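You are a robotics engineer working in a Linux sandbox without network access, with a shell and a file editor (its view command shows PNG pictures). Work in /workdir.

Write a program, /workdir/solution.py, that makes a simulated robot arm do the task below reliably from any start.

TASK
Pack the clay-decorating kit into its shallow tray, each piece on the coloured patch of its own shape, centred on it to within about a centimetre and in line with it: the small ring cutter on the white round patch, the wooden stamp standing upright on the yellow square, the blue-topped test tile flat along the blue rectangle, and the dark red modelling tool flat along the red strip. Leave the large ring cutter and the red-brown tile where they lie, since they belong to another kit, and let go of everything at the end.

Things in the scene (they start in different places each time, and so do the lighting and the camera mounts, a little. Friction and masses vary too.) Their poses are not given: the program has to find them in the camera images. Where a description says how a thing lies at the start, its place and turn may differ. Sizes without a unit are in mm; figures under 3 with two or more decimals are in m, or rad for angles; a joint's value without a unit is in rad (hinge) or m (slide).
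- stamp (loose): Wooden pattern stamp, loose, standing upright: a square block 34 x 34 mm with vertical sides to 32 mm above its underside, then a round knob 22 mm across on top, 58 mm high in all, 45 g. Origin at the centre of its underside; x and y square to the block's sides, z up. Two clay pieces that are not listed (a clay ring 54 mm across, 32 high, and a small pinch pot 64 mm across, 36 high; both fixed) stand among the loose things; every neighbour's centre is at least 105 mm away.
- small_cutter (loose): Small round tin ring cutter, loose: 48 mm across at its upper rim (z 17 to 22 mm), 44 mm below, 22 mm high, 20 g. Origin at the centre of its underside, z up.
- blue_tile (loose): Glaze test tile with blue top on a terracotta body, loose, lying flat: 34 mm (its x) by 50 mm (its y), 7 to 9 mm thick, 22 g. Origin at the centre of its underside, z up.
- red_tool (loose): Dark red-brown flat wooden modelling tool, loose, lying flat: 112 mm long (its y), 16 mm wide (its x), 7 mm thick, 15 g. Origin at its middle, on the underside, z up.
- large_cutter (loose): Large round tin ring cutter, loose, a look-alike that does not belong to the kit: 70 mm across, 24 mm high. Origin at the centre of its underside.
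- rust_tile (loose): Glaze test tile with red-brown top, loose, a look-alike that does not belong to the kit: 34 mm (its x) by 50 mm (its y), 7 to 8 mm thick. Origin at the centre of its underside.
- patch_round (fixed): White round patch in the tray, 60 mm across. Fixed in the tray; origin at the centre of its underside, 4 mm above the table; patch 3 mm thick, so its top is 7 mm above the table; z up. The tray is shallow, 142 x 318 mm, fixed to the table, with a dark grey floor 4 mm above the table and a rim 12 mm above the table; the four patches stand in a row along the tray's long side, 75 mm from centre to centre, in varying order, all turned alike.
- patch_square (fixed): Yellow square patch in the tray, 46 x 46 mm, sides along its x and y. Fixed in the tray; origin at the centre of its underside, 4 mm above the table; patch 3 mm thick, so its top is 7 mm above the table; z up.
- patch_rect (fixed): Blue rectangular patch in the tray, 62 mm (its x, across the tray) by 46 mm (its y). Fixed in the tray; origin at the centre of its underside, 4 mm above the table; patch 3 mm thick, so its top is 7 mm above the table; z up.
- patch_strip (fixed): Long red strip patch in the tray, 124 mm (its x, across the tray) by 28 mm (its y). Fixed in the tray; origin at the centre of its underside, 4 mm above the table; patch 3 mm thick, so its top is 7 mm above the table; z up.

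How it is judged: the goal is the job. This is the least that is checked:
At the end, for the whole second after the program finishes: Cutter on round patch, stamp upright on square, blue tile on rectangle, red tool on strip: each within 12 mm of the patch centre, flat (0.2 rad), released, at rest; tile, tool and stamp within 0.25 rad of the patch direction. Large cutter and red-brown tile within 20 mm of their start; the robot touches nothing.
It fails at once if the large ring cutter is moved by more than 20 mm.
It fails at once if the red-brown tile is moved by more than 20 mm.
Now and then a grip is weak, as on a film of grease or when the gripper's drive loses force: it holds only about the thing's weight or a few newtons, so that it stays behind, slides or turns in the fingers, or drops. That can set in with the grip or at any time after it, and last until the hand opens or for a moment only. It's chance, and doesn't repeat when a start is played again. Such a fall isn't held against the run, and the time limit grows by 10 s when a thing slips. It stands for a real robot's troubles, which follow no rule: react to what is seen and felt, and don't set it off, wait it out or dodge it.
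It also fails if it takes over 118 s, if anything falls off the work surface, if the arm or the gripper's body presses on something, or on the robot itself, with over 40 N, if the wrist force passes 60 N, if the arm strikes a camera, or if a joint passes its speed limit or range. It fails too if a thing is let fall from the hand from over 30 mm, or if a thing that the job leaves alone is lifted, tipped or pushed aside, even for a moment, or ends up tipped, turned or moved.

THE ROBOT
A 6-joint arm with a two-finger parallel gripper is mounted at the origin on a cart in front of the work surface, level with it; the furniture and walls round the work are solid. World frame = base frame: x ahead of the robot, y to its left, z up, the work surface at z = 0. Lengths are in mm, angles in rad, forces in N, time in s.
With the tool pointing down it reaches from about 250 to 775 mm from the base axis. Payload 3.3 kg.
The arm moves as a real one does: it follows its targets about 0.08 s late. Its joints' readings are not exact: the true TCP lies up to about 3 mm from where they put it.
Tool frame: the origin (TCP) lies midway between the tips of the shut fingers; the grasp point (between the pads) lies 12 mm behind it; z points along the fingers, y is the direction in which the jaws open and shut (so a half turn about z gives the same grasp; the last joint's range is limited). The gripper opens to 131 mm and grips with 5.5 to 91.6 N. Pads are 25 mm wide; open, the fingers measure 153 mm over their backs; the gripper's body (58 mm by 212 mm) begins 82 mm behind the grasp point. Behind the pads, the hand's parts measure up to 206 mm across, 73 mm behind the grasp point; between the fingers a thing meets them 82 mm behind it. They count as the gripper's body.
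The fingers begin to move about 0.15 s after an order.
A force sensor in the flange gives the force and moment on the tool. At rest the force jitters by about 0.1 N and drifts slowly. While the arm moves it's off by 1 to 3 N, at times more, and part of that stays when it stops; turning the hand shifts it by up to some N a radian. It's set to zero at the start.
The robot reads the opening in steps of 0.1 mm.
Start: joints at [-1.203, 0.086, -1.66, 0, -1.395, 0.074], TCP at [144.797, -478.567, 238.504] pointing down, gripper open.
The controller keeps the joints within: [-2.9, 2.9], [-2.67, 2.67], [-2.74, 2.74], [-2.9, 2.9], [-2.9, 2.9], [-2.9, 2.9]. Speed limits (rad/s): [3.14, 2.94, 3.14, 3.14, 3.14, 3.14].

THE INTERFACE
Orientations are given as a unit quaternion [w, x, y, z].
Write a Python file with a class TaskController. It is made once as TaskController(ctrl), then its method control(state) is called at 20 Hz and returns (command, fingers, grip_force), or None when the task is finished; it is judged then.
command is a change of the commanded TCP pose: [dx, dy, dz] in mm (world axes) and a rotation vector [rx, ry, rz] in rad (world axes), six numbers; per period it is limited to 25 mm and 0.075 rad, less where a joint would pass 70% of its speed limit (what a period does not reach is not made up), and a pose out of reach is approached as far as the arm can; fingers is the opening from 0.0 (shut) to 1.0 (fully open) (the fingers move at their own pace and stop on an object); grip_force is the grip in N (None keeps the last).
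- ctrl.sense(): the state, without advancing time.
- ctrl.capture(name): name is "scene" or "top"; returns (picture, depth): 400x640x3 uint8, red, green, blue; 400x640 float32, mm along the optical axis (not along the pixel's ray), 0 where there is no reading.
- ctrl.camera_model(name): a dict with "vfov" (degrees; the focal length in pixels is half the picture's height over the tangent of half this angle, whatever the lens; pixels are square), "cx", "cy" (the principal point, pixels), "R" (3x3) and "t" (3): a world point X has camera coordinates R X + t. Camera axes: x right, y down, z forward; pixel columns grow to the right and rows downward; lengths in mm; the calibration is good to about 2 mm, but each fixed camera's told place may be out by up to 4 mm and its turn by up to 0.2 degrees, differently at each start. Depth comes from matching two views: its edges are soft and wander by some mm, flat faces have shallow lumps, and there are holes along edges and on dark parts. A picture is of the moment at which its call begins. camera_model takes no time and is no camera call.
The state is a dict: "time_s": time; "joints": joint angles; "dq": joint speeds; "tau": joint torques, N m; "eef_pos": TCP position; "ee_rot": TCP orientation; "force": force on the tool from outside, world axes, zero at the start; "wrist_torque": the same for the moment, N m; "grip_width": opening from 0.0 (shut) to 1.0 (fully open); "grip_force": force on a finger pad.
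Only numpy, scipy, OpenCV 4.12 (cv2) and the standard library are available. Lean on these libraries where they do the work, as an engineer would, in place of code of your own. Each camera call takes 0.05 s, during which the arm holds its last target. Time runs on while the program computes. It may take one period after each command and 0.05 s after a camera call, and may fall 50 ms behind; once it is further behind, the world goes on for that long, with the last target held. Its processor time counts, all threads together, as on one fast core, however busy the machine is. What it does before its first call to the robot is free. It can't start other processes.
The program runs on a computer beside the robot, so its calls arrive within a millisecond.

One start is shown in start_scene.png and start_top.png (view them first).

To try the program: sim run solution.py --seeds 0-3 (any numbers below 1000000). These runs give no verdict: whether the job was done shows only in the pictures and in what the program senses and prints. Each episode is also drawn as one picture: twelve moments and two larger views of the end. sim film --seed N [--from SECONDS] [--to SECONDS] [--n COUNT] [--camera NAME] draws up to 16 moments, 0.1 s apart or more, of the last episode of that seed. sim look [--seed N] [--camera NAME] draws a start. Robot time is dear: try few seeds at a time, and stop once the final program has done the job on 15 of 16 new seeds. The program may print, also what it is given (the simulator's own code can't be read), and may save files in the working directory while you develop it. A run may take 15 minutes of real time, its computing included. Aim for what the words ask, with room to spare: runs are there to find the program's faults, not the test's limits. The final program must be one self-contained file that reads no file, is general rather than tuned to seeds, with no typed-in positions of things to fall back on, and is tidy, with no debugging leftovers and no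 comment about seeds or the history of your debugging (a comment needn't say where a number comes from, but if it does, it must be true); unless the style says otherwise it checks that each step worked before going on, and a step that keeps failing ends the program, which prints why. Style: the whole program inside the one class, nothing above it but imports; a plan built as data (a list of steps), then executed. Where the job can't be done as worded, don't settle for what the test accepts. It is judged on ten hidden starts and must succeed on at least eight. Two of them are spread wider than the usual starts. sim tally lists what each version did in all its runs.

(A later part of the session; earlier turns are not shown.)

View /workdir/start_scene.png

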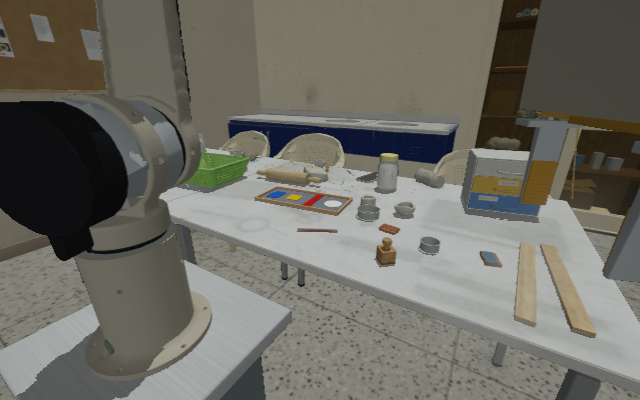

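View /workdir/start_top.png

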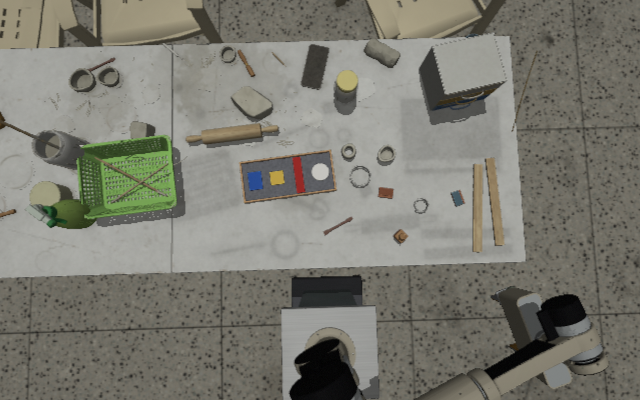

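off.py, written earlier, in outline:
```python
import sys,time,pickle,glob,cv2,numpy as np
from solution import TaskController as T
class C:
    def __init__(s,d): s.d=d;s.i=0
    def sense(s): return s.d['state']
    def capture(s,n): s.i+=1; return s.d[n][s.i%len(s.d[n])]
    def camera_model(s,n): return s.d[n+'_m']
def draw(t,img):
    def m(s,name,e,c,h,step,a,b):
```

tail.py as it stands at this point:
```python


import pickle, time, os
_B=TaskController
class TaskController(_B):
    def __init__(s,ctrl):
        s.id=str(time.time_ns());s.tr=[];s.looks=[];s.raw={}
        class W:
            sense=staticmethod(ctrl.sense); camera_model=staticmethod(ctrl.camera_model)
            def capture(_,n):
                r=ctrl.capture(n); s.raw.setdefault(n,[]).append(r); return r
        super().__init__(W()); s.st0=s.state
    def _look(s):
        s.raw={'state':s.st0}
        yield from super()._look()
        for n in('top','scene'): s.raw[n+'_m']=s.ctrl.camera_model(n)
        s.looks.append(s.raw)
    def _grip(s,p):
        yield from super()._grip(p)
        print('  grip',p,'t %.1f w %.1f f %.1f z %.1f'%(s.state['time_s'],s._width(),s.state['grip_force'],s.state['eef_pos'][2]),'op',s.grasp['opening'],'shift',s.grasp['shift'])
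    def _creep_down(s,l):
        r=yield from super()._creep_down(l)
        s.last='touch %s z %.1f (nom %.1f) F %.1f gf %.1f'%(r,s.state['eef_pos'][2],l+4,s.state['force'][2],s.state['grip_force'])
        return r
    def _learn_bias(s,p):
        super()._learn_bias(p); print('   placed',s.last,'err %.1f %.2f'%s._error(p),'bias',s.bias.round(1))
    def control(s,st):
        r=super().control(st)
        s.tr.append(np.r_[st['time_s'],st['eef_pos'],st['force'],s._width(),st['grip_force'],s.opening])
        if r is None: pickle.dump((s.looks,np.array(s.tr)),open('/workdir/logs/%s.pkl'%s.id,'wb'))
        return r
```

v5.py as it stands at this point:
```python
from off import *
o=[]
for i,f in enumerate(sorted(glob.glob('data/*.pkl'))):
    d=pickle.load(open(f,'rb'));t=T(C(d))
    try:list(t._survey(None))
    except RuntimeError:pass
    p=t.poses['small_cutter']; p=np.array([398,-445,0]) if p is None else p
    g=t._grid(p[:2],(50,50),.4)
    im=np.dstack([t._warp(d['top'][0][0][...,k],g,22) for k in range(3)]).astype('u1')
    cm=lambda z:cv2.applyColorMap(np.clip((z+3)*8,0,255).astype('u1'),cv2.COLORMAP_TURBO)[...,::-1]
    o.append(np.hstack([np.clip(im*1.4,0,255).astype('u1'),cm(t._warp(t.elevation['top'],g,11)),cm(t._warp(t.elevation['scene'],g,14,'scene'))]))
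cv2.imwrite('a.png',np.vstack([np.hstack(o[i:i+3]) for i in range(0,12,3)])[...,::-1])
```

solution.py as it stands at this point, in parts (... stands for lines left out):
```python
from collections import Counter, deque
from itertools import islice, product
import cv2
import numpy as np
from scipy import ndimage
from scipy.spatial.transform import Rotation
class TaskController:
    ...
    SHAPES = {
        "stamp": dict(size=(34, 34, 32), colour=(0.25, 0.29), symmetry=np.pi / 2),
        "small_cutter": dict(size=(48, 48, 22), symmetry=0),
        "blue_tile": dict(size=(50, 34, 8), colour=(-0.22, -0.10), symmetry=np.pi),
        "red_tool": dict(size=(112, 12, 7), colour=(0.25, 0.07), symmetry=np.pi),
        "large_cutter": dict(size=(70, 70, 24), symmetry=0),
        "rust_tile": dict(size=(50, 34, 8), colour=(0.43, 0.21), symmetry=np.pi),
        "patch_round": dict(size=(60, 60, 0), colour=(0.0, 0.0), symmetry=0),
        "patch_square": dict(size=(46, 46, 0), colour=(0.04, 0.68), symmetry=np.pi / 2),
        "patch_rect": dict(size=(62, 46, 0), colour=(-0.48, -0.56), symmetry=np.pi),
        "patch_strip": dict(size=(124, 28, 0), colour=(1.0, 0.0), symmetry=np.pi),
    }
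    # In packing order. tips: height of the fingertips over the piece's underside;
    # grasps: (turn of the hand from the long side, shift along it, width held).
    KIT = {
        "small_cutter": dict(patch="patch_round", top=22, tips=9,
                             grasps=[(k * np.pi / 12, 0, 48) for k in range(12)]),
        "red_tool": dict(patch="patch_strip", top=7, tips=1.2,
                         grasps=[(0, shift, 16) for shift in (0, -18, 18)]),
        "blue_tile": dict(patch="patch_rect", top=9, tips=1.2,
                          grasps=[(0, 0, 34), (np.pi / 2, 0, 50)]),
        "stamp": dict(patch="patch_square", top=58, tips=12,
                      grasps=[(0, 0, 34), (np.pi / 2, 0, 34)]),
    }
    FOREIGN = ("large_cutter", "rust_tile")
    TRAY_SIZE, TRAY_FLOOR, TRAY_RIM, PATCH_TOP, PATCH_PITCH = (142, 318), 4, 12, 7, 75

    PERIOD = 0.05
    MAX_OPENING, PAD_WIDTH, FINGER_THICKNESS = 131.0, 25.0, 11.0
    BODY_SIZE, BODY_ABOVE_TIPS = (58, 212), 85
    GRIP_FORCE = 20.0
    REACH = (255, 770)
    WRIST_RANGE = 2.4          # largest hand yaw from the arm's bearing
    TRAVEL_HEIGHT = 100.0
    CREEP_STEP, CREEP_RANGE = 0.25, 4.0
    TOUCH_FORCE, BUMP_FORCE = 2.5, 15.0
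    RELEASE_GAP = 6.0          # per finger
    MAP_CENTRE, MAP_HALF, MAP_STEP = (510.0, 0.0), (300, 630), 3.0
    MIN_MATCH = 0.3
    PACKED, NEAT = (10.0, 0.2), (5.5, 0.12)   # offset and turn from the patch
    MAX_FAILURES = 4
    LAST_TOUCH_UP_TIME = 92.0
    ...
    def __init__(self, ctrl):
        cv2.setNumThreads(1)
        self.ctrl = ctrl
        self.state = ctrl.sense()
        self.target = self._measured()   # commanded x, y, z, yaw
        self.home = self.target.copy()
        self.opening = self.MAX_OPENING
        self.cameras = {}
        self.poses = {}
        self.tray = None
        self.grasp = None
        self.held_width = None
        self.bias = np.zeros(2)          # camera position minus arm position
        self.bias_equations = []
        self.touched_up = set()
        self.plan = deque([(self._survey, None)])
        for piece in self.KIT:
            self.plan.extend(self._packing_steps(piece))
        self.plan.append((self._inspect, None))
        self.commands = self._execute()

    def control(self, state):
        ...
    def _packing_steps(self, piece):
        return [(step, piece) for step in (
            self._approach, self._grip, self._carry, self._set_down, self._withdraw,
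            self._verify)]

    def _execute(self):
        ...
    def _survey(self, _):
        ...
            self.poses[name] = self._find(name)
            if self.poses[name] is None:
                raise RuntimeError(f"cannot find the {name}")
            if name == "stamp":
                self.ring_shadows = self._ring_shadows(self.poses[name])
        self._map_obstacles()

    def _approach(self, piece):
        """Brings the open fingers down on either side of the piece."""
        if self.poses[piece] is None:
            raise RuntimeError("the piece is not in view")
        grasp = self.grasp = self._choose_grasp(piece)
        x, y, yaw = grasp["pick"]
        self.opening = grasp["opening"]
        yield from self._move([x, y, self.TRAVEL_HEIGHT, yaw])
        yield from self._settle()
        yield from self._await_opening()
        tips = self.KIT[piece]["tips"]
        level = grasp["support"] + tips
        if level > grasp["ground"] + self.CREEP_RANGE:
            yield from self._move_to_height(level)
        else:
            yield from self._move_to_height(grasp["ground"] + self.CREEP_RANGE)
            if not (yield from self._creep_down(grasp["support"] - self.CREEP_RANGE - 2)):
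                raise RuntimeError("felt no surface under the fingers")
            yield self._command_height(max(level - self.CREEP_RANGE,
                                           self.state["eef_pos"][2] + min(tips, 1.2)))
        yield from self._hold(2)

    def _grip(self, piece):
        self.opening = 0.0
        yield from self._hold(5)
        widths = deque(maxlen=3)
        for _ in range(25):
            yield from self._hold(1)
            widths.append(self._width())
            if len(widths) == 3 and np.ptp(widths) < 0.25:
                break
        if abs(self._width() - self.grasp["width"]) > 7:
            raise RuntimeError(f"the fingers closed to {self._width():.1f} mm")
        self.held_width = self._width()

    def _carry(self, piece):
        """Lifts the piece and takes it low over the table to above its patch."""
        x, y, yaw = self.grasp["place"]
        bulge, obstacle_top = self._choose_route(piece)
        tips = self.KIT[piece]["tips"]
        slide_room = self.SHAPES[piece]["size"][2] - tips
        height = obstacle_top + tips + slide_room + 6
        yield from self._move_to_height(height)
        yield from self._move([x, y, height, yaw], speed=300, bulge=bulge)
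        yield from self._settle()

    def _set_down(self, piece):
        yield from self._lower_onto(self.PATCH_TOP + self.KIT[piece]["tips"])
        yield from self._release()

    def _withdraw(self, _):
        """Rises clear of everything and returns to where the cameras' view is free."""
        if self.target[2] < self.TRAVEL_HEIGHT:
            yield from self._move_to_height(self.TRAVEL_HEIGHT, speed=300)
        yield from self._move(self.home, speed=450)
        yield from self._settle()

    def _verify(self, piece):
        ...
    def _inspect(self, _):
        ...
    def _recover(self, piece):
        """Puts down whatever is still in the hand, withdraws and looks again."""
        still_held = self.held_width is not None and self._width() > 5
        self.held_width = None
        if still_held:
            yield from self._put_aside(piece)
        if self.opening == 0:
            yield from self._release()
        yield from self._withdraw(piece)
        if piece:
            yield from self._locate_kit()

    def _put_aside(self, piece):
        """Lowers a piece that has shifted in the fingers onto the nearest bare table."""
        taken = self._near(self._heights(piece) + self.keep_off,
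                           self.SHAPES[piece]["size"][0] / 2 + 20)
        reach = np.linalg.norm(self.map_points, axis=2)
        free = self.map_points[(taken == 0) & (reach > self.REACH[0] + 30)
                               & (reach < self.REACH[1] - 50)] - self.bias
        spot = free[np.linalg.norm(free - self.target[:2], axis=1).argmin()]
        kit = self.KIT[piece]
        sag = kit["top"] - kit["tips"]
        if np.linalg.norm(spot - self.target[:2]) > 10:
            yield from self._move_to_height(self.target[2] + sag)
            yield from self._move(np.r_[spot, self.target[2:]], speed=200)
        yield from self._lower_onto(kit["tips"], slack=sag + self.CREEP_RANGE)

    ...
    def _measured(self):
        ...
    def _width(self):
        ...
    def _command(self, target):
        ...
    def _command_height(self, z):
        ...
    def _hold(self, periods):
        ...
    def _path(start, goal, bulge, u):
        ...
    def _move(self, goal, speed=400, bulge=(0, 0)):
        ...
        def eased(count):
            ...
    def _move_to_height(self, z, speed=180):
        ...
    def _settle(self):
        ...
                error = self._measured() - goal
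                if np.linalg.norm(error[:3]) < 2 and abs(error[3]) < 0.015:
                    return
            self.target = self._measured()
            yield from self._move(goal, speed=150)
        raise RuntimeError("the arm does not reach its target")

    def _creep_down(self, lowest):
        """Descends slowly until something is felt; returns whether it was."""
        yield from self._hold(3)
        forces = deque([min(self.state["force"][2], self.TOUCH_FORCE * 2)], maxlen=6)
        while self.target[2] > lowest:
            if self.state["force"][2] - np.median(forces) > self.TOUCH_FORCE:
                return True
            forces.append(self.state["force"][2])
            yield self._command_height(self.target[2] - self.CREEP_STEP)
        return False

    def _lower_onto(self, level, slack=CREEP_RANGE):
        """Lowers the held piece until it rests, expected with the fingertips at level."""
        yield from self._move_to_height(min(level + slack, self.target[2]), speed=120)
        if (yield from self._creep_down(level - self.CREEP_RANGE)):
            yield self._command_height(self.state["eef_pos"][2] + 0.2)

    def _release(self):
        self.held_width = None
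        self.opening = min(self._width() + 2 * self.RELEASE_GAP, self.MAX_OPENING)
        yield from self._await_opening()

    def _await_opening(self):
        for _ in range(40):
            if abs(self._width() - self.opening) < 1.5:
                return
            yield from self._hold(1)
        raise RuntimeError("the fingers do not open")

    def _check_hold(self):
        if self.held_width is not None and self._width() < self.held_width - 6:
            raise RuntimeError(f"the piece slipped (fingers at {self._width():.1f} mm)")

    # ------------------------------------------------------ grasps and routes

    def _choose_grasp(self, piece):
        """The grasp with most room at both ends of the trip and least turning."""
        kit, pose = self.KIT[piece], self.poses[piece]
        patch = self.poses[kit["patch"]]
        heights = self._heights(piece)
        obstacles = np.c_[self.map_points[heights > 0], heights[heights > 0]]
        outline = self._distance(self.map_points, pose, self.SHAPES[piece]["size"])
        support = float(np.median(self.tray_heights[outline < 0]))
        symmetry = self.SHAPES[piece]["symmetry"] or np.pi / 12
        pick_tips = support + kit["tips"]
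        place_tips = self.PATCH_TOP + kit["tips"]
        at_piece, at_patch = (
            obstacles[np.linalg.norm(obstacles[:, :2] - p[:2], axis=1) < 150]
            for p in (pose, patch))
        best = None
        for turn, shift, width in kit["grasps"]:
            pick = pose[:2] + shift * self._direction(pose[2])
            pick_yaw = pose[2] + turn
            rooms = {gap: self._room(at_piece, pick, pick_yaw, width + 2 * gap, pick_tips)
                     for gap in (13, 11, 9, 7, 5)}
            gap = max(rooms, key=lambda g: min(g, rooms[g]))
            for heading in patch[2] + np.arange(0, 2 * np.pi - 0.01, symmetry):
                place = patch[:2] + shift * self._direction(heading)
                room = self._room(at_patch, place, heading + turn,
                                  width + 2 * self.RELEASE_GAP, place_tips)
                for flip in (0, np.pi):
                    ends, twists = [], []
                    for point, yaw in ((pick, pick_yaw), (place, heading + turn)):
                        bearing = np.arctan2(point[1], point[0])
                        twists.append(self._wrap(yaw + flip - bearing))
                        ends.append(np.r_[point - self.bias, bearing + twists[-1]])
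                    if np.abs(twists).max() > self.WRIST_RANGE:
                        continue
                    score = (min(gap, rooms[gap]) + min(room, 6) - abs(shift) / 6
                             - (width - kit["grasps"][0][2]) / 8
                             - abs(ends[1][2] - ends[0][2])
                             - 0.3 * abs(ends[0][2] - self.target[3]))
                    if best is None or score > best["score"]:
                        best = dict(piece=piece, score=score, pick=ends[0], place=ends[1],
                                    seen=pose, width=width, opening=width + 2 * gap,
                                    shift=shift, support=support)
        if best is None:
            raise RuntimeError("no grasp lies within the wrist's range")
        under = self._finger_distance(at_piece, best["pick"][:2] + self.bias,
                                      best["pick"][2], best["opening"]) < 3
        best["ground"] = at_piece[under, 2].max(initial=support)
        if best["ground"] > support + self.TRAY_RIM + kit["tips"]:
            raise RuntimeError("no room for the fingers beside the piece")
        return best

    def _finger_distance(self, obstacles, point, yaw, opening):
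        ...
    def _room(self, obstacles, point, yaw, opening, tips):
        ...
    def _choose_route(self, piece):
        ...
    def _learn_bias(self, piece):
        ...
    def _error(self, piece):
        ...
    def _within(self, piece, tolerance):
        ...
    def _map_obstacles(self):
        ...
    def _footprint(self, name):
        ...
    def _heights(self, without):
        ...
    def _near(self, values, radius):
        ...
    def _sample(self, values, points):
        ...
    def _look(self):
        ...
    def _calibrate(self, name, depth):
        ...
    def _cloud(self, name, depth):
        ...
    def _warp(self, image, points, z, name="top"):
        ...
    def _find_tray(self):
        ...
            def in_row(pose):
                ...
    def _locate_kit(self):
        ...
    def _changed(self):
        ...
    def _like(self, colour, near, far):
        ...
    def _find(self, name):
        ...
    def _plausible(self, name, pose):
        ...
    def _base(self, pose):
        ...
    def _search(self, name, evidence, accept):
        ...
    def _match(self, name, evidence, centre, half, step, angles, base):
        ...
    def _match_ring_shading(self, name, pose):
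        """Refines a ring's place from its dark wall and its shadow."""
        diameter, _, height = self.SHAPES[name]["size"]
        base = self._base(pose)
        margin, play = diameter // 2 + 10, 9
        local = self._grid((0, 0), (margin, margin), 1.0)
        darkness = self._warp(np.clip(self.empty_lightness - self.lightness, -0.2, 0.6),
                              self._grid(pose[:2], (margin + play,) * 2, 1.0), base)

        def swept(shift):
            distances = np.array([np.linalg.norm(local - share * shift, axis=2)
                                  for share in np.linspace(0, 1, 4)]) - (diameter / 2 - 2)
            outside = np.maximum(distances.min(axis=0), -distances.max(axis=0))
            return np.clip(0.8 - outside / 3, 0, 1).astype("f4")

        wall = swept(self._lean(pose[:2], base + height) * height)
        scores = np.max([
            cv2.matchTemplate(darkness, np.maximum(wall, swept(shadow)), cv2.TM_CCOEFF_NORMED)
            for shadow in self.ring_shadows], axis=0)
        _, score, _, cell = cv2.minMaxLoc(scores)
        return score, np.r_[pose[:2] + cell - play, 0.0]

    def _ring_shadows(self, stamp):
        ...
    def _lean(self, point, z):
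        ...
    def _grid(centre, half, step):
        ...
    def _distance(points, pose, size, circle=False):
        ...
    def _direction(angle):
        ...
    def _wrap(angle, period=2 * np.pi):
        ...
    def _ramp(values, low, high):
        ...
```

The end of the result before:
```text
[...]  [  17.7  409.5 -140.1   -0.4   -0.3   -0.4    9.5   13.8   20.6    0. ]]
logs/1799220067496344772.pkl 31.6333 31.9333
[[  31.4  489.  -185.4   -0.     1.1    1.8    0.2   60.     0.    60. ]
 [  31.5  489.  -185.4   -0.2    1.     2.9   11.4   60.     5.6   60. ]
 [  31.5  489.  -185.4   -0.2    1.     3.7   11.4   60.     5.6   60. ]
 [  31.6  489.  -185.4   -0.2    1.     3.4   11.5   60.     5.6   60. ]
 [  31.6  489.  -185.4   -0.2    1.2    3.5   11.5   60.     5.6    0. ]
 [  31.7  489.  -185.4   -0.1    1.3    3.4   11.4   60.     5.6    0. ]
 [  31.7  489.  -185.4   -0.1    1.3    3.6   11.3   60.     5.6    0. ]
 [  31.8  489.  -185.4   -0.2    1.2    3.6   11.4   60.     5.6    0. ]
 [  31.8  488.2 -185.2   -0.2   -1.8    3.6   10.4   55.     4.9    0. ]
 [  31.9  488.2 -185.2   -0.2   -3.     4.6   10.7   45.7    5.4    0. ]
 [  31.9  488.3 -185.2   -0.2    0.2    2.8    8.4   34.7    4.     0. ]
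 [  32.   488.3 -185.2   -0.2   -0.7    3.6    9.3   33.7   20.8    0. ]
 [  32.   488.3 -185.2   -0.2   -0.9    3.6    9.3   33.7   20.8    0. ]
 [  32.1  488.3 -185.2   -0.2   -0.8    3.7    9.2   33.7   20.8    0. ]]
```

```bash
cd /workdir; cat > ed.py <<'E'
s=open('solution.py').read()
def rep(a,b):
    global s
    assert a in s,a
    s=s.replace(a,b)
a=s.index("    def _approach(self");b=s.index("    def _withdraw(self")
s=s[:a]+'''    def _approach(self, piece):
        """Brings the open fingers down on either side of the piece."""
        if self.poses[piece] is None:
            raise RuntimeError("the piece is not in view")
        self.grasp = self._choose_grasp(piece)
        x, y, yaw = self.grasp["pick"]
        self.opening = self.grasp["opening"]
        yield from self._move([x, y, self.TRAVEL_HEIGHT, yaw])
        yield from self._settle()
        yield from self._await_opening()
        yield from self._reach_down(piece)

    def _grip(self, _):
        self.opening = 0.0
        yield from self._hold(5)
        widths = deque(maxlen=3)
        for _ in range(25):
            yield from self._hold(1)
            widths.append(self._width())
            if len(widths) == 3 and np.ptp(widths) < 0.25:
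                break
        if abs(self._width() - self.grasp["width"]) > 8:
            raise RuntimeError(f"the fingers closed to {self._width():.1f} mm")
        self.held_width, self.weak_periods = self._width(), 0

    def _lift(self, piece):
        """Lifts to carrying height; if the grip feels weak, sets back and grips anew."""
        self.bulge, obstacle_top = self._choose_route(piece)
        height = obstacle_top + self.SHAPES[piece]["size"][2] + 6
        yield from self._move_to_height(height)
        if self._felt_weak():
            print(f"{self.state['time_s']:.1f} s: weak grip on the {piece}, gripping again")
            yield from self._lower_onto(piece, self.grasp["support"])
            yield from self._release(self.grasp["opening"])
            yield from self._reach_down(piece)
            yield from self._grip(piece)
            yield from self._move_to_height(height)

    def _carry(self, _):
        x, y, yaw = self.grasp["place"]
        yield from self._move([x, y, self.target[2], yaw], speed=300, bulge=self.bulge)
        yield from self._settle()

    def _set_down(self, piece):
        yield from self._lower_onto(piece, self.PATCH_TOP)
        yield from self._release()

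'''+s[b:]
rep('''            self._approach, self._grip, self._carry, self._set_down, self._withdraw,
            self._verify)]''','''            self._approach, self._grip, self._lift, self._carry, self._set_down,
            self._withdraw, self._verify)]''')
rep('''        yield from self._lower_onto(kit["tips"], slack=sag + self.CREEP_RANGE)''','''        yield from self._lower_onto(piece, 0, sag)''')
a=s.index("    def _creep_down(self");b=s.index("    def _await_opening(self")
s=s[:a]+'''    def _creep_down(self, lowest):
        """Descends slowly until something is felt; returns whether it was."""
        yield from self._hold(3)
        forces = deque([min(self.state["force"][2], self.TOUCH_FORCE * 2)], maxlen=6)
        while self.target[2] > lowest:
            if self.state["force"][2] - np.median(forces) > self.TOUCH_FORCE:
                return True
            forces.append(self.state["force"][2])
            yield self._command_height(self.target[2] - self.CREEP_STEP)
        return False

    def _ease_off(self):
        """Rises until the arm has really left a contact; its joints stick at first."""
        contact = self.state["eef_pos"][2]
        yield self._command_height(contact + 0.6)
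        while self.state["eef_pos"][2] < contact + 0.15 and self.target[2] < contact + 4:
            yield self._command_height(self.target[2] + self.CREEP_STEP)

    def _reach_down(self, piece):
        """Lowers the open fingers to gripping height, by touch where that is very low."""
        support, ground = self.grasp["support"], self.grasp["ground"]
        level = support + self.KIT[piece]["tips"]
        if level > ground + self.CREEP_RANGE:
            yield from self._move_to_height(level)
        else:
            yield from self._move_to_height(min(ground + self.CREEP_RANGE, self.target[2]))
            lowest = level if level > support + self.CREEP_RANGE else support - 6
            if (yield from self._creep_down(lowest)):
                yield from self._ease_off()

    def _lower_onto(self, piece, surface, sag=0):
        """Lowers the held piece until it rests, allowing for it to hang lower by sag."""
        tips = self.KIT[piece]["tips"]
        if self._felt_weak():
            sag = max(sag, self.SHAPES[piece]["size"][2] - tips)
        start = surface + tips + sag + self.CREEP_RANGE
        yield from self._move_to_height(min(start, self.target[2]), speed=120)
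        if (yield from self._creep_down(surface + tips - self.CREEP_RANGE)):
            yield self._command_height(self.state["eef_pos"][2] + 0.8)

    def _release(self, opening=0):
        self.held_width = None
        self.opening = max(opening, self._width() + 2 * self.RELEASE_GAP)
        yield from self._await_opening()

'''+s[b:]
rep('''        if self.held_width is not None and self._width() < self.held_width - 6:
            raise RuntimeError(f"the piece slipped (fingers at {self._width():.1f} mm)")
''','''        if self.held_width is None:
            return
        self.weak_periods += self.state["grip_force"] < 0.65 * self.GRIP_FORCE
        if self._width() < self.held_width - 6:
            raise RuntimeError(f"the piece slipped (fingers at {self._width():.1f} mm)")

    def _felt_weak(self):
        return self.weak_periods >= 2
''')
rep('''        still_held = self.held_width is not None and self._width() > 5
        self.held_width = None
        if still_held:
''','''        was_held, self.held_width = self.held_width is not None, None
        yield from self._hold(8)   # lets the fingers close on whatever is left
        if was_held and self._width() > 5:
''')
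rep("GRIP_FORCE = 20.0","GRIP_FORCE = 15.0")
rep("        self.held_width = None\n        self.bias =","        self.bulge = (0, 0)\n        self.held_width = None\n        self.weak_periods = 0\n        self.bias =")
rep("grasps=[(0, shift, 16)","grasps=[(0, shift, 15)")
rep("dict(piece=piece, score","dict(score")
rep('''width=width, opening=width + 2 * gap,
                                    shift=shift, support=support)''','''width=width, opening=width + 2 * gap,
                                    support=support)''')
open('solution.py','w').write(s)
s=open('tail.py').read()
s=s.replace(",'shift',s.grasp['shift']",",'Fz %.1f'%s.state['force'][2]")
open('tail.py','w').write(s)
E
python3 ed.py; cat solution.py tail.py > dev.py; mkdir -p old; mv logs/* old; sim run dev.py --seeds 12-17 | grep -v -e drawn -e packed -e printed
```

```text
seed 12: ran (53.62 s, 2.12 s of it while the program computed)
  peaks (forces smoothed over 0.04 s; joint_speed as a share of its limit): {'wrist_N': 13.27, 'joint_speed': 0.26}
      grip small_cutter t 4.2 w 45.3 f 15.0 z 8.1 op 74 Fz -0.2
       placed touch True z 14.9 (nom 16.0) F 4.0 gf 15.0 err 0.8 0.00 bias [-0.3 -0.1]
    19.7 s: grip red_tool failed: the fingers closed to 3.1 mm
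    29.3 s: grip red_tool failed: the fingers closed to 4.0 mm
    38.7 s: grip red_tool failed: the fingers closed to 4.0 mm
    48.3 s: grip red_tool failed: the fingers closed to 3.9 mm
    Stopped: grip red_tool keeps failing: the fingers closed to 3.9 mm
seed 13: ran (7.84 s, 1.74 s of it while the program computed)
  peaks (forces smoothed over 0.04 s; joint_speed as a share of its limit): {'wrist_N': 0.05, 'joint_speed': 0.0}
    0.1 s: survey kit failed: cannot find the small_cutter
    1.6 s: survey kit failed: cannot find the small_cutter
    3.2 s: survey kit failed: cannot find the small_cutter
    4.9 s: survey kit failed: cannot find the small_cutter
    Stopped: survey kit keeps failing: cannot find the small_cutter
seed 14: stopped at 97.67 s: the program stopped with an error, or used up its computing time (97.67 s, 3.12 s of it while the program computed)
  peaks (forces smoothed over 0.04 s; joint_speed as a share of its limit): {'wrist_N': 24.74, 'joint_speed': 0.31}
    Traceback (most recent call last):
      File "/workdir/dev.py", line 845, in control
        if r is None: pickle.dump((s.looks,np.array(s.tr)),open('/workdir/logs/%s.pkl'%s.id,'wb'))
                      ~~~~~~~~~~~^^^^^^^^^^^^^^^^^^^^^^^^^^^^^^^^^^^^^^^^^^^^^^^^^^^^^^^^^^^^^^^^^
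    OSError: [Errno 27] File too large
      grip small_cutter t 4.9 w 44.4 f 15.0 z 8.2 op 74 Fz 0.2
       placed touch True z 14.8 (nom 16.0) F 3.8 gf 15.0 err 1.6 0.00 bias [1.  0.2]
      grip red_tool t 18.2 w 14.0 f 15.6 z 0.2 op 41 Fz 5.8
       placed touch True z 6.6 (nom 8.2) F 8.8 gf 16.3 err 9.3 0.03 bias [-0.1  6.4]
      grip blue_tile t 31.5 w 33.6 f 15.0 z 3.5 op 60 Fz -0.3
       placed touch True z 9.3 (nom 8.2) F 17.5 gf 15.0 err 0.9 0.03 bias [-0.   6.2]
      grip stamp t 43.0 w 33.8 f 15.0 z 11.0 op 60 Fz 0.3
       placed touch True z 17.9 (nom 19.0) F 6.4 gf 15.0 err 3.4 0.03 bias [1.1 6.3]
    58.1 s: grip red_tool failed: the fingers closed to 6.4 mm
      grip red_tool t 69.5 w 8.8 f 11.1 z 10.2 op 25 Fz 8.2
    69.6 s: lift red_tool failed: the piece slipped (fingers at 2.5 mm)
      grip red_tool t 80.8 w 8.1 f 11.4 z 10.4 op 25 Fz 9.1
    81.0 s: lift red_tool failed: the piece slipped (fingers at 0.8 mm)
      grip red_tool t 93.1 w 9.9 f 13.2 z 9.8 op 25 Fz 1.4
    93.3 s: lift red_tool failed: the piece slipped (fingers at 2.5 mm)
    Stopped: lift red_tool keeps failing: the piece slipped (fingers at 2.5 mm)
seed 15: ran (50.68 s, 2.18 s of it while the program computed)
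  peaks (forces smoothed over 0.04 s; joint_speed as a share of its limit): {'wrist_N': 21.01, 'joint_speed': 0.3}
      grip small_cutter t 3.9 w 45.0 f 15.0 z 8.1 op 74 Fz 0.6
       placed touch True z 14.9 (nom 16.0) F 4.1 gf 15.0 err 2.7 0.00 bias [1.7 0.5]
    19.3 s: grip red_tool failed: the fingers closed to 4.7 mm
    28.2 s: grip red_tool failed: the fingers closed to 0.5 mm
    37.0 s: grip red_tool failed: the fingers closed to 4.5 mm
    45.7 s: grip red_tool failed: the fingers closed to 4.7 mm
    Stopped: grip red_tool keeps failing: the fingers closed to 4.7 mm
seed 16: ran (72.69 s, 2.44 s of it while the program computed)
  peaks (forces smoothed over 0.04 s; joint_speed as a share of its limit): {'wrist_N': 11.1, 'joint_speed': 0.33}
      grip small_cutter t 4.4 w 44.9 f 15.0 z 8.3 op 74 Fz 0.0
       placed touch True z 15.2 (nom 16.0) F 5.5 gf 15.0 err 2.9 0.00 bias [-1.6 -0.3]
      grip red_tool t 19.8 w 14.1 f 15.5 z 0.2 op 41 Fz 6.1
       placed touch True z 6.7 (nom 8.2) F 7.9 gf 17.4 err 5.5 0.02 bias [-0.5  2.2]
      grip blue_tile t 34.4 w 33.8 f 16.6 z 0.2 op 60 Fz 6.4
       placed touch True z 6.7 (nom 8.2) F 2.7 gf 16.7 err 3.4 0.01 bias [-0.8  1.3]
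      grip stamp t 47.9 w 33.8 f 15.0 z 11.1 op 60 Fz 0.9
       placed touch True z 18.0 (nom 19.0) F 7.4 gf 15.0 err 2.6 0.05 bias [-1.1  1.5]
      grip red_tool t 64.3 w 14.0 f 15.0 z 7.1 op 41 Fz -0.4
       placed touch True z 6.8 (nom 8.2) F 9.7 gf 18.8 err 1.4 0.01 bias [-1.   1.3]
seed 17: ran (56.92 s, 2.22 s of it while the program computed)
  peaks (forces smoothed over 0.04 s; joint_speed as a share of its limit): {'wrist_N': 13.44, 'joint_speed': 0.29}
      grip small_cutter t 4.9 w 45.8 f 15.0 z 8.1 op 74 Fz 0.4
       placed touch True z 15.2 (nom 16.0) F 3.1 gf 15.0 err 2.6 0.00 bias [-1.8 -0.3]
    20.7 s: grip red_tool failed: the fingers closed to 4.0 mm
    30.8 s: grip red_tool failed: the fingers closed to 4.5 mm
    41.0 s: grip red_tool failed: the fingers closed to 3.0 mm
    51.2 s: grip red_tool failed: the fingers closed to 4.0 mm
    Stopped: grip red_tool keeps failing: the fingers closed to 4.0 mm
6 run
```

```bash
cd /workdir; ls -la logs; cat > tr2.py <<'E'
from off import *
np.set_printoptions(suppress=True,linewidth=150,precision=2)
for f in sorted(glob.glob('logs/*.pkl')):
    try:L,t=pickle.load(open(f,'rb'))
    except Exception: continue
    print(f,t[-1,0])
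    if t[-1,0]<10: pickle.dump(L[0],open('data/9a.pkl','wb')); continue
    pickle.dump(L[0],open('data/8'+f[-10:],'wb'))
    k=np.where((t[:,6]>3)&(t[:,3]<2))[0][0]
    print(t[k-1:k+24,3]);print(t[k-1:k+24,6]);print(t[k-1:k+24,9])
E
python3 tr2.py; OMP_NUM_THREADS=1 python3 off.py | tail -10
```

View /workdir/a.png

```text
total 359920
drwxr-xr-x 2 agent agent     4096 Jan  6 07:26 .
drwxr-xr-x 6 agent agent     4096 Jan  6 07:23 ..
-rw-r--r-- 1 agent agent 64596446 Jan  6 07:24 1799220219285393723.pkl
-rw-r--r-- 1 agent agent 67108864 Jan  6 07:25 1799220219288347496.pkl
-rw-r--r-- 1 agent agent 64591646 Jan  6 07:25 1799220219330900579.pkl
-rw-r--r-- 1 agent agent 43018732 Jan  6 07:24 1799220219380749040.pkl
-rw-r--r-- 1 agent agent 64626446 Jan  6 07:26 1799220250662824721.pkl
-rw-r--r-- 1 agent agent 64601566 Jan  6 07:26 1799220298140371523.pkl
logs/1799220219285393723.pkl 51.6583
[0.36 0.08 0.06 0.06 0.05 0.06 0.06 0.04 0.05 0.07 0.05 0.05 0.07 0.07 0.06 0.1  0.12 0.2  0.54 1.05 1.63 2.24 2.72 3.52 4.51]
[ 0.08  6.89 10.31  9.73  9.73  9.85 10.15  9.96  9.9  10.1   9.92  9.99  9.9   9.33  9.19  5.09  2.46  0.2   0.15  0.12  0.16  0.62  0.43 22.5
 12.66]
[41. 41. 41. 41. 41. 41. 41. 41. 41. 41. 41. 41. 41. 41. 41. 41.  0.  0.  0.  0.  0.  0.  0.  0.  0.]
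logs/1799220219330900579.pkl 48.7167
[ 0.29 -0.   -0.02 -0.02 -0.01 -0.02 -0.03 -0.02 -0.01 -0.01 -0.02 -0.03 -0.03 -0.03  0.01  0.04  0.15  0.54  1.13  1.77  2.34  2.79  3.1   3.53
  4.01]
[ 0.63  6.47 10.5  10.17 10.03 10.16 10.18 10.13 10.32 10.48 10.25 10.2   9.96  9.32  5.79  2.1   0.47  0.52  0.35  0.65  0.6   0.48  0.25 10.89
 10.09]
[41. 41. 41. 41. 41. 41. 41. 41. 41. 41. 41. 41. 41. 41. 41. 41.  0.  0.  0.  0.  0.  0.  0.  0.  0.]
logs/1799220219380749040.pkl 6.5417
logs/1799220250662824721.pkl 71.3917
[0.49 0.22 0.19 0.18 0.17 0.17 0.17 0.19 0.17 0.17 0.17 0.17 0.17 0.17 0.17 0.2  0.19 0.17 0.18 0.18 0.17 0.17 0.17 0.18 0.18]
[0.51 6.39 9.59 9.41 9.28 9.14 9.33 9.42 9.33 9.36 9.31 9.25 9.45 9.37 8.52 8.62 8.33 7.99 8.05 8.16 7.84 6.54 6.29 6.17 5.8 ]
[41. 41. 41. 41. 41. 41. 41. 41. 41. 41. 41. 41. 41. 41. 41. 41.  0.  0.  0.  0.  0.  0.  0.  0.  0.]
logs/1799220298140371523.pkl 55.0417
[0.39 0.09 0.05 0.06 0.05 0.05 0.06 0.04 0.06 0.07 0.04 0.04 0.04 0.05 0.05 0.07 0.09 0.12 0.34 0.76 1.34 1.95 2.5  3.3  4.22]
[ 0.47  6.71 10.21  9.84  9.56  9.58  9.69  9.56  9.87  9.72  9.66  9.82  9.48  9.36  8.97  7.02  2.89 -0.43 -0.1   0.08  0.34  0.07  0.29 14.66
 14.69]
[41. 41. 41. 41. 41. 41. 41. 41. 41. 41. 41. 41. 41. 41. 41. 41.  0.  0.  0.  0.  0.  0.  0.  0.  0.]
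12 0.87 0.17  small sc19 op74 gr0 h34 red_t sc17 op41 gr0 h34 blue_ sc17 op60 gr0 h31 stamp sc19 op60 gr0 h33
    {'stamp': [0.75], 'large_c': [(0.49, 0.83, 0, 0)], 'small_c': [(0.45, 0.87, -1, 0), (0.28, 0.19, 9, -9), (0.16, 0.34, 9, 9)], 'red_too': [(0.48, 534, -348), (0.23, 546, -231), (0.23, 555, -180)]}
13 0.8 0.16  small sc19 op74 gr0 h29 red_t sc18 op41 gr0 h26 blue_ sc17 op60 gr0 h29 stamp sc18 op60 gr0 h12
    {'stamp': [0.85], 'large_c': [(0.51, 0.81, -3, 1), (0.18, 0.15, 0, -7)], 'small_c': [(0.51, 0.88, -1, 0), (0.22, 0.18, -2, 9), (0.25, 0.34, -4, -2)], 'red_too': [(0.54, 594, -183), (0.21, 516, -159), (0.21, 519, -141)]}
14 0.91 0.16  small sc19 op74 gr0 h12 red_t sc17 op41 gr0 h19 blue_ sc17 op60 gr0 h12 stamp sc19 op60 gr0 h12
    {'stamp': [0.85], 'large_c': [(0.54, 0.88, -2, -3), (0.16, 0.3, 1, -9)], 'small_c': [(0.49, 0.86, -2, 0), (0.2, 0.43, 7, -4), (0.2, 0.43, -3, 9)], 'red_too': [(0.64, 657, -261), (0.22, 579, -366), (0.22, 582, -384)]}
15 0.8 0.17  small sc19 op74 gr0 h12 red_t sc18 op41 gr0 h32 blue_ sc17 op60 gr0 h32 stamp sc18 op60 gr0 h26
    {'stamp': [0.77], 'large_c': [(0.54, 0.82, -3, -2)], 'small_c': [(0.59, 0.9, -2, 2), (0.22, 0.18, -3, 2), (0.21, 0.4, 2, -7)], 'red_too': [(0.58, 405, -426), (0.26, 327, -282), (0.26, 345, -267)]}
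16 FAIL cannot find the small_cutter
    {'stamp': [0.78], 'large_c': [(0.53, 0.79, -1, -1), (0.18, 0.22, -1, -2), (0.11, 0.1, -7, 3)], 'small_c': [(0.36, 0.67, -1, 2), (0.25, 0.41, -6, -8), (0.2, 0.08, -9, 9)]}
```

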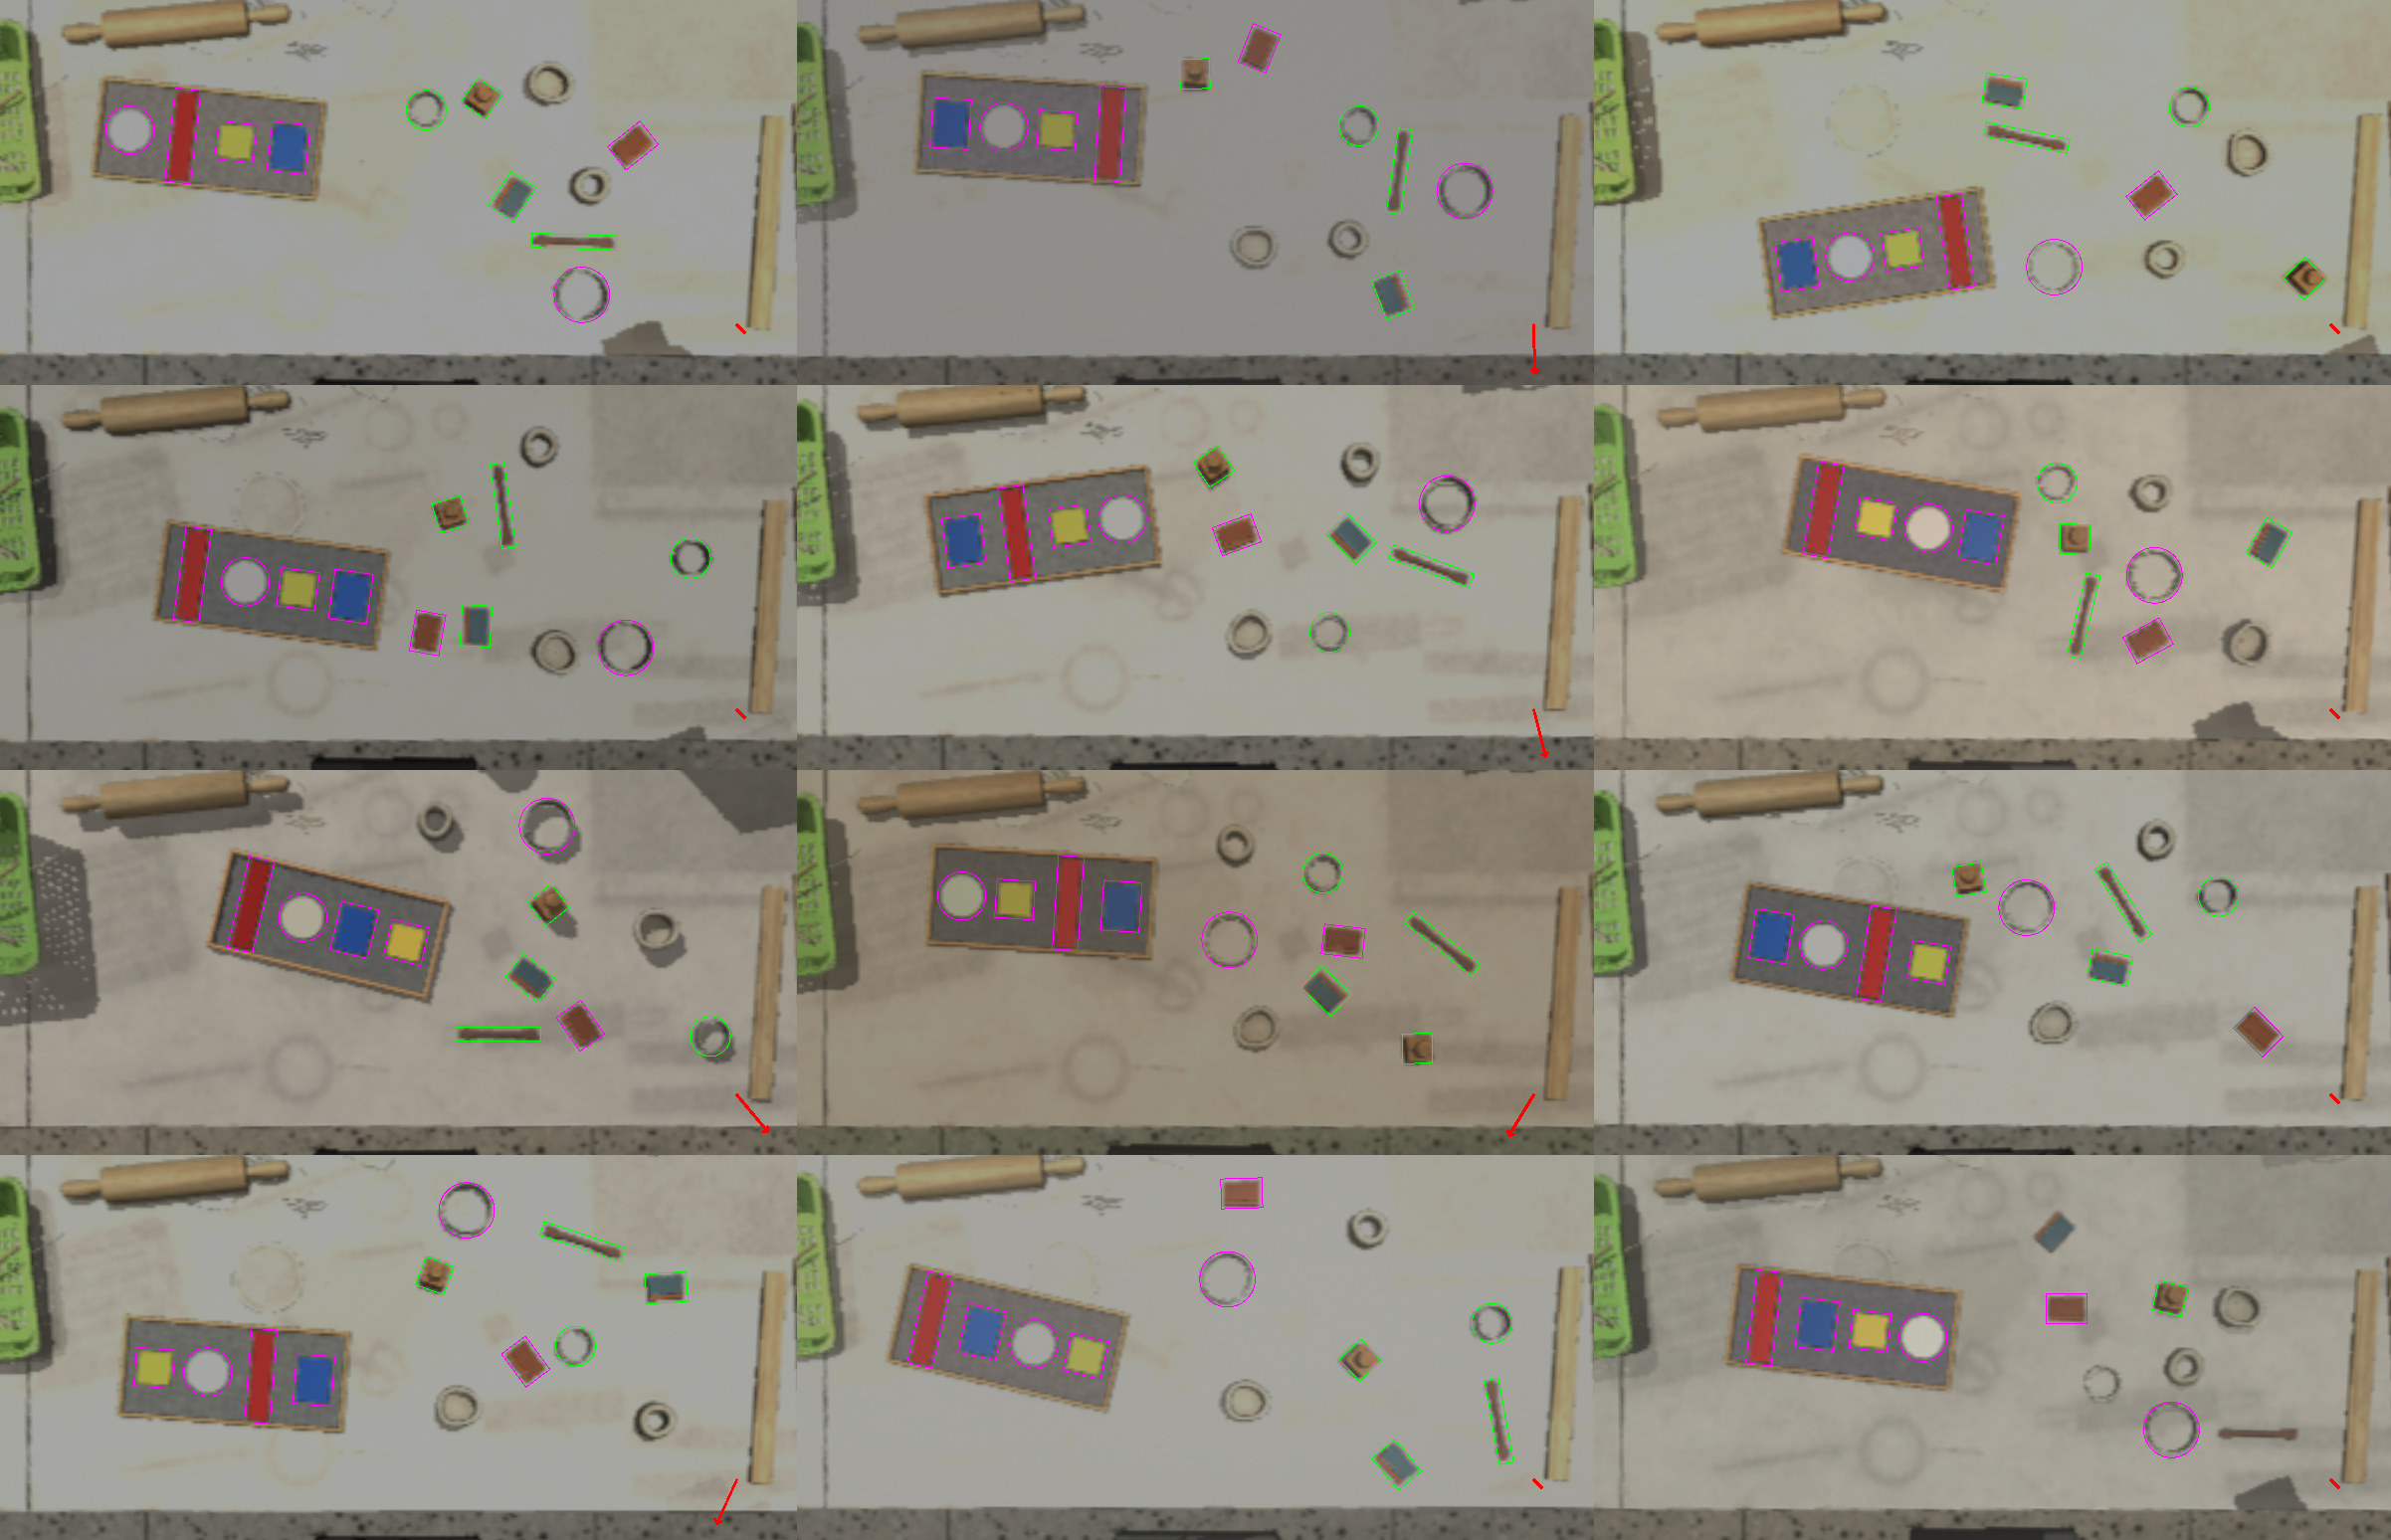

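```bash
cd /workdir; cat > ed.py <<'E'
s=open('solution.py').read()
def rep(a,b):
    global s
    assert a in s,a
    s=s.replace(a,b)
a=s.index("    def _ease_off(self");b=s.index("    def _release(self")
s=s[:a]+'''    def _reach_down(self, piece):
        """Lowers the open fingers to gripping height, by touch where they may land."""
        support, ground = self.grasp["support"], self.grasp["ground"]
        level = support + self.KIT[piece]["tips"]
        if level > ground + self.CREEP_RANGE:
            yield from self._move_to_height(level)
            return
        yield from self._move_to_height(min(ground + self.CREEP_RANGE, self.target[2]))
        lowest = level if level > support + self.CREEP_RANGE else support - 6
        if (yield from self._creep_down(lowest)):
            # The joints stick on reversing, so the height is set from above.
            contact = self.state["eef_pos"][2]
            yield self._command_height(contact + 1)
            yield from self._move_to_height(contact + 5)
            yield from self._creep_down(contact + 0.8)

    def _lower_onto(self, piece, surface, sag=0):
        """Lowers the held piece until it rests, allowing for it to hang lower by sag."""
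        level = surface + self.grasp["tips"]
        if self._felt_weak():
            sag = max(sag, self.SHAPES[piece]["size"][2] - self.grasp["tips"])
        yield from self._move_to_height(min(level + sag + self.CREEP_RANGE, self.target[2]),
                                        speed=120)
        if (yield from self._creep_down(level - self.CREEP_RANGE)):
            yield self._command_height(self.state["eef_pos"][2] + 0.8)

'''+s[b:]
rep('''        self.held_width, self.weak_periods = self._width(), 0
''','''        self.held_width, self.weak_periods = self._width(), 0
        self.grasp["tips"] = self.state["eef_pos"][2] - self.grasp["support"]
''')
rep("tips=1.2","tips=1")
a=s.index('        "stamp": dict(patch');b=s.index("    }\n    FOREIGN")
st=s[a:b];s=s[:a]+s[b:];rep('    KIT = {\n','    KIT = {\n'+st)
rep('''        if best["ground"] > support + self.TRAY_RIM + kit["tips"]:
            raise RuntimeError("no room for the fingers beside the piece")
''','''        if best["ground"] > support + self.TRAY_RIM + kit["tips"]:
            raise RuntimeError("no room for the fingers beside the piece")
        if best["opening"] - best["width"] < 20:   # a finger might land on the piece itself
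            best["ground"] = max(best["ground"], support + self.SHAPES[piece]["size"][2])
''')
rep('''        darkness = self._warp(np.clip(self.empty_lightness - self.lightness, -0.2, 0.6),
''','''        darkness = cv2.morphologyEx(self.lightness - self.empty_lightness,
                                    cv2.MORPH_BLACKHAT, np.ones((11, 11)))
        darkness = self._warp(np.minimum(darkness, 0.6),
''')
open('solution.py','w').write(s)
E
python3 ed.py
cat > v6.py <<'E'
from off import *
orr=T._match_ring_shading; om=T._match
def m(s,name,e,c,h,step,a,b):
    r=om(s,name,e,c,h,step,a,b); s.sc=r[0].max(); return r
def rr(s,n,p):
    r=orr(s,n,p)
    if n=='small_cutter' and np.sqrt(max(s.sc,0))*r[0]**2>.12:
        q=r[1];g=s._grid(q[:2],(30,30),1.);d=np.linalg.norm(g-q[:2],axis=2);b=s._base(q);e=s._warp(s.elevation['top'],g,b+11)-b
        print('  d %.2f l %.2f => %.2f'%(s.sc,r[0],np.sqrt(s.sc)*r[0]**2),q[:2].round(),(q-p)[:2],'base',b,'ringz',np.percentile(e[abs(d-22)<2],[10,50,90]).round(),'in',e[d<9].mean().round())
    return r
T._match=m;T._match_ring_shading=rr
for i,f in enumerate(sorted(glob.glob('data/*.pkl'))):
    print(i);t=T(C(pickle.load(open(f,'rb'))))
    try:list(t._survey(None))
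    except RuntimeError as e: print(e)
for f in sorted(glob.glob('old/*.pkl')):
    L,_=pickle.load(open(f,'rb'));print(f);t=T(C(L[0]));list(t._survey(None));t.ctrl=C(L[-1]);list(t._locate_kit())
E
OMP_NUM_THREADS=1 python3 v6.py
```

```text
0
  d 0.42 l 0.86 => 0.48 [ 452. -290.] [-2.  0.] base 0 ringz [2. 6. 9.] in 0.0
1
  d 0.53 l 0.87 => 0.56 [ 590. -270.] [-2.  1.] base 0 ringz [3. 6. 8.] in 0.0
2
  d 0.50 l 0.87 => 0.54 [ 490. -245.] [1. 2.] base 0 ringz [3. 5. 9.] in 0.0
  d 0.20 l 0.65 => 0.19 [564. -86.] [8. 6.] base 0 ringz [10. 17. 22.] in 4.0
3
  d 0.39 l 0.92 => 0.52 [458.   1.] [ 1. -4.] base 0 ringz [0. 5. 7.] in -1.0
  d 0.18 l 0.56 => 0.13 [ 394. -207.] [9. 0.] base 0 ringz [1. 4. 8.] in 9.0
4
  d 0.53 l 0.85 => 0.53 [ 661. -111.] [-2. -2.] base 0 ringz [ 3.  5. 10.] in 3.0
5
  d 0.38 l 0.82 => 0.41 [626. -39.] [-3.  1.] base 0 ringz [2. 5. 7.] in 0.0
6
  d 0.44 l 0.85 => 0.48 [ 604. -230.] [-2. -1.] base 0 ringz [2. 4. 8.] in 1.0
  d 0.37 l 0.70 => 0.30 [436. -84.] [7. 2.] base 0 ringz [13. 17. 21.] in 3.0
7
  d 0.43 l 0.90 => 0.53 [ 630. -277.] [-2.  0.] base 0 ringz [2. 5. 7.] in -2.0
8
  d 0.55 l 0.91 => 0.62 [ 537. -411.] [1. 0.] base 0 ringz [4. 6. 9.] in 0.0
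9
  d 0.44 l 0.85 => 0.48 [ 433. -189.] [-4. -1.] base 0 ringz [3. 5. 6.] in -1.0
10
  d 0.47 l 0.83 => 0.48 [643. -91.] [ 0. -1.] base 0 ringz [ 4.  7. 10.] in 3.0
11
  d 0.53 l 0.90 => 0.59 [ 406. -439.] [0. 2.] base 0 ringz [ 3.  6. 10.] in 0.0
  d 0.22 l 0.58 => 0.16 [ 494. -180.] [1. 6.] base 0 ringz [1. 4. 6.] in 7.0
12
  d 0.45 l 0.87 => 0.51 [ 636. -179.] [-1.  0.] base 0 ringz [3. 6. 7.] in -1.0
13
  d 0.51 l 0.88 => 0.55 [ 603. -318.] [-1.  0.] base 0 ringz [ 4.  7. 10.] in -0.0
14
  d 0.49 l 0.86 => 0.52 [ 512. -249.] [-2.  0.] base 0 ringz [3. 5. 7.] in 0.0
15
  d 0.59 l 0.90 => 0.62 [ 544. -417.] [-2.  2.] base 0 ringz [ 5.  7. 10.] in 1.0
16
  d 0.36 l 0.75 => 0.34 [ 460. -156.] [-1. -2.] base 0 ringz [2. 4. 7.] in -1.0
old/1799219988007527636.pkl
  d 0.46 l 0.85 => 0.49 [ 605. -230.] [-2.  0.] base 0 ringz [ 2.  4. 10.] in 2.0
  d 0.18 l 0.55 => 0.13 [ 373. -273.] [4. 7.] base 0 ringz [1. 4. 8.] in 9.0
  d 0.61 l 0.86 => 0.58 [600. 271.] [-5. -2.] base 7 ringz [0. 5. 8.] in 0.0
old/1799219988048117520.pkl
  d 0.57 l 0.91 => 0.63 [ 537. -411.] [1. 1.] base 0 ringz [5. 6. 9.] in 1.0
  d 0.57 l 0.83 => 0.52 [502. 214.] [-2. -5.] base 7 ringz [3. 5. 8.] in 2.0
old/1799219988111975115.pkl
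  d 0.43 l 0.85 => 0.48 [ 433. -189.] [-4.  0.] base 0 ringz [2. 4. 6.] in -1.0
  d 0.57 l 0.86 => 0.56 [597. 104.] [-2. -3.] base 7 ringz [0. 2. 6.] in -4.0
old/1799219988185989282.pkl
  d 0.43 l 0.90 => 0.53 [ 630. -277.] [-1.  0.] base 0 ringz [ 3.  7. 10.] in -0.0
  d 0.54 l 0.77 => 0.44 [421. 202.] [ 1. -1.] base 7 ringz [2. 5. 9.] in -1.0
old/1799220064874373839.pkl
  d 0.48 l 0.83 => 0.48 [643. -91.] [ 1. -2.] base 0 ringz [ 4.  6. 11.] in 3.0
  d 0.51 l 0.84 => 0.50 [582.  93.] [2. 1.] base 7 ringz [3. 4. 5.] in -1.0
old/1799220067496344772.pkl
  d 0.55 l 0.90 => 0.60 [ 406. -439.] [-1.  2.] base 0 ringz [ 3.  6. 10.] in -0.0
  d 0.65 l 0.92 => 0.68 [573. 136.] [-1. -2.] base 7 ringz [4. 6. 7.] in -0.0
```

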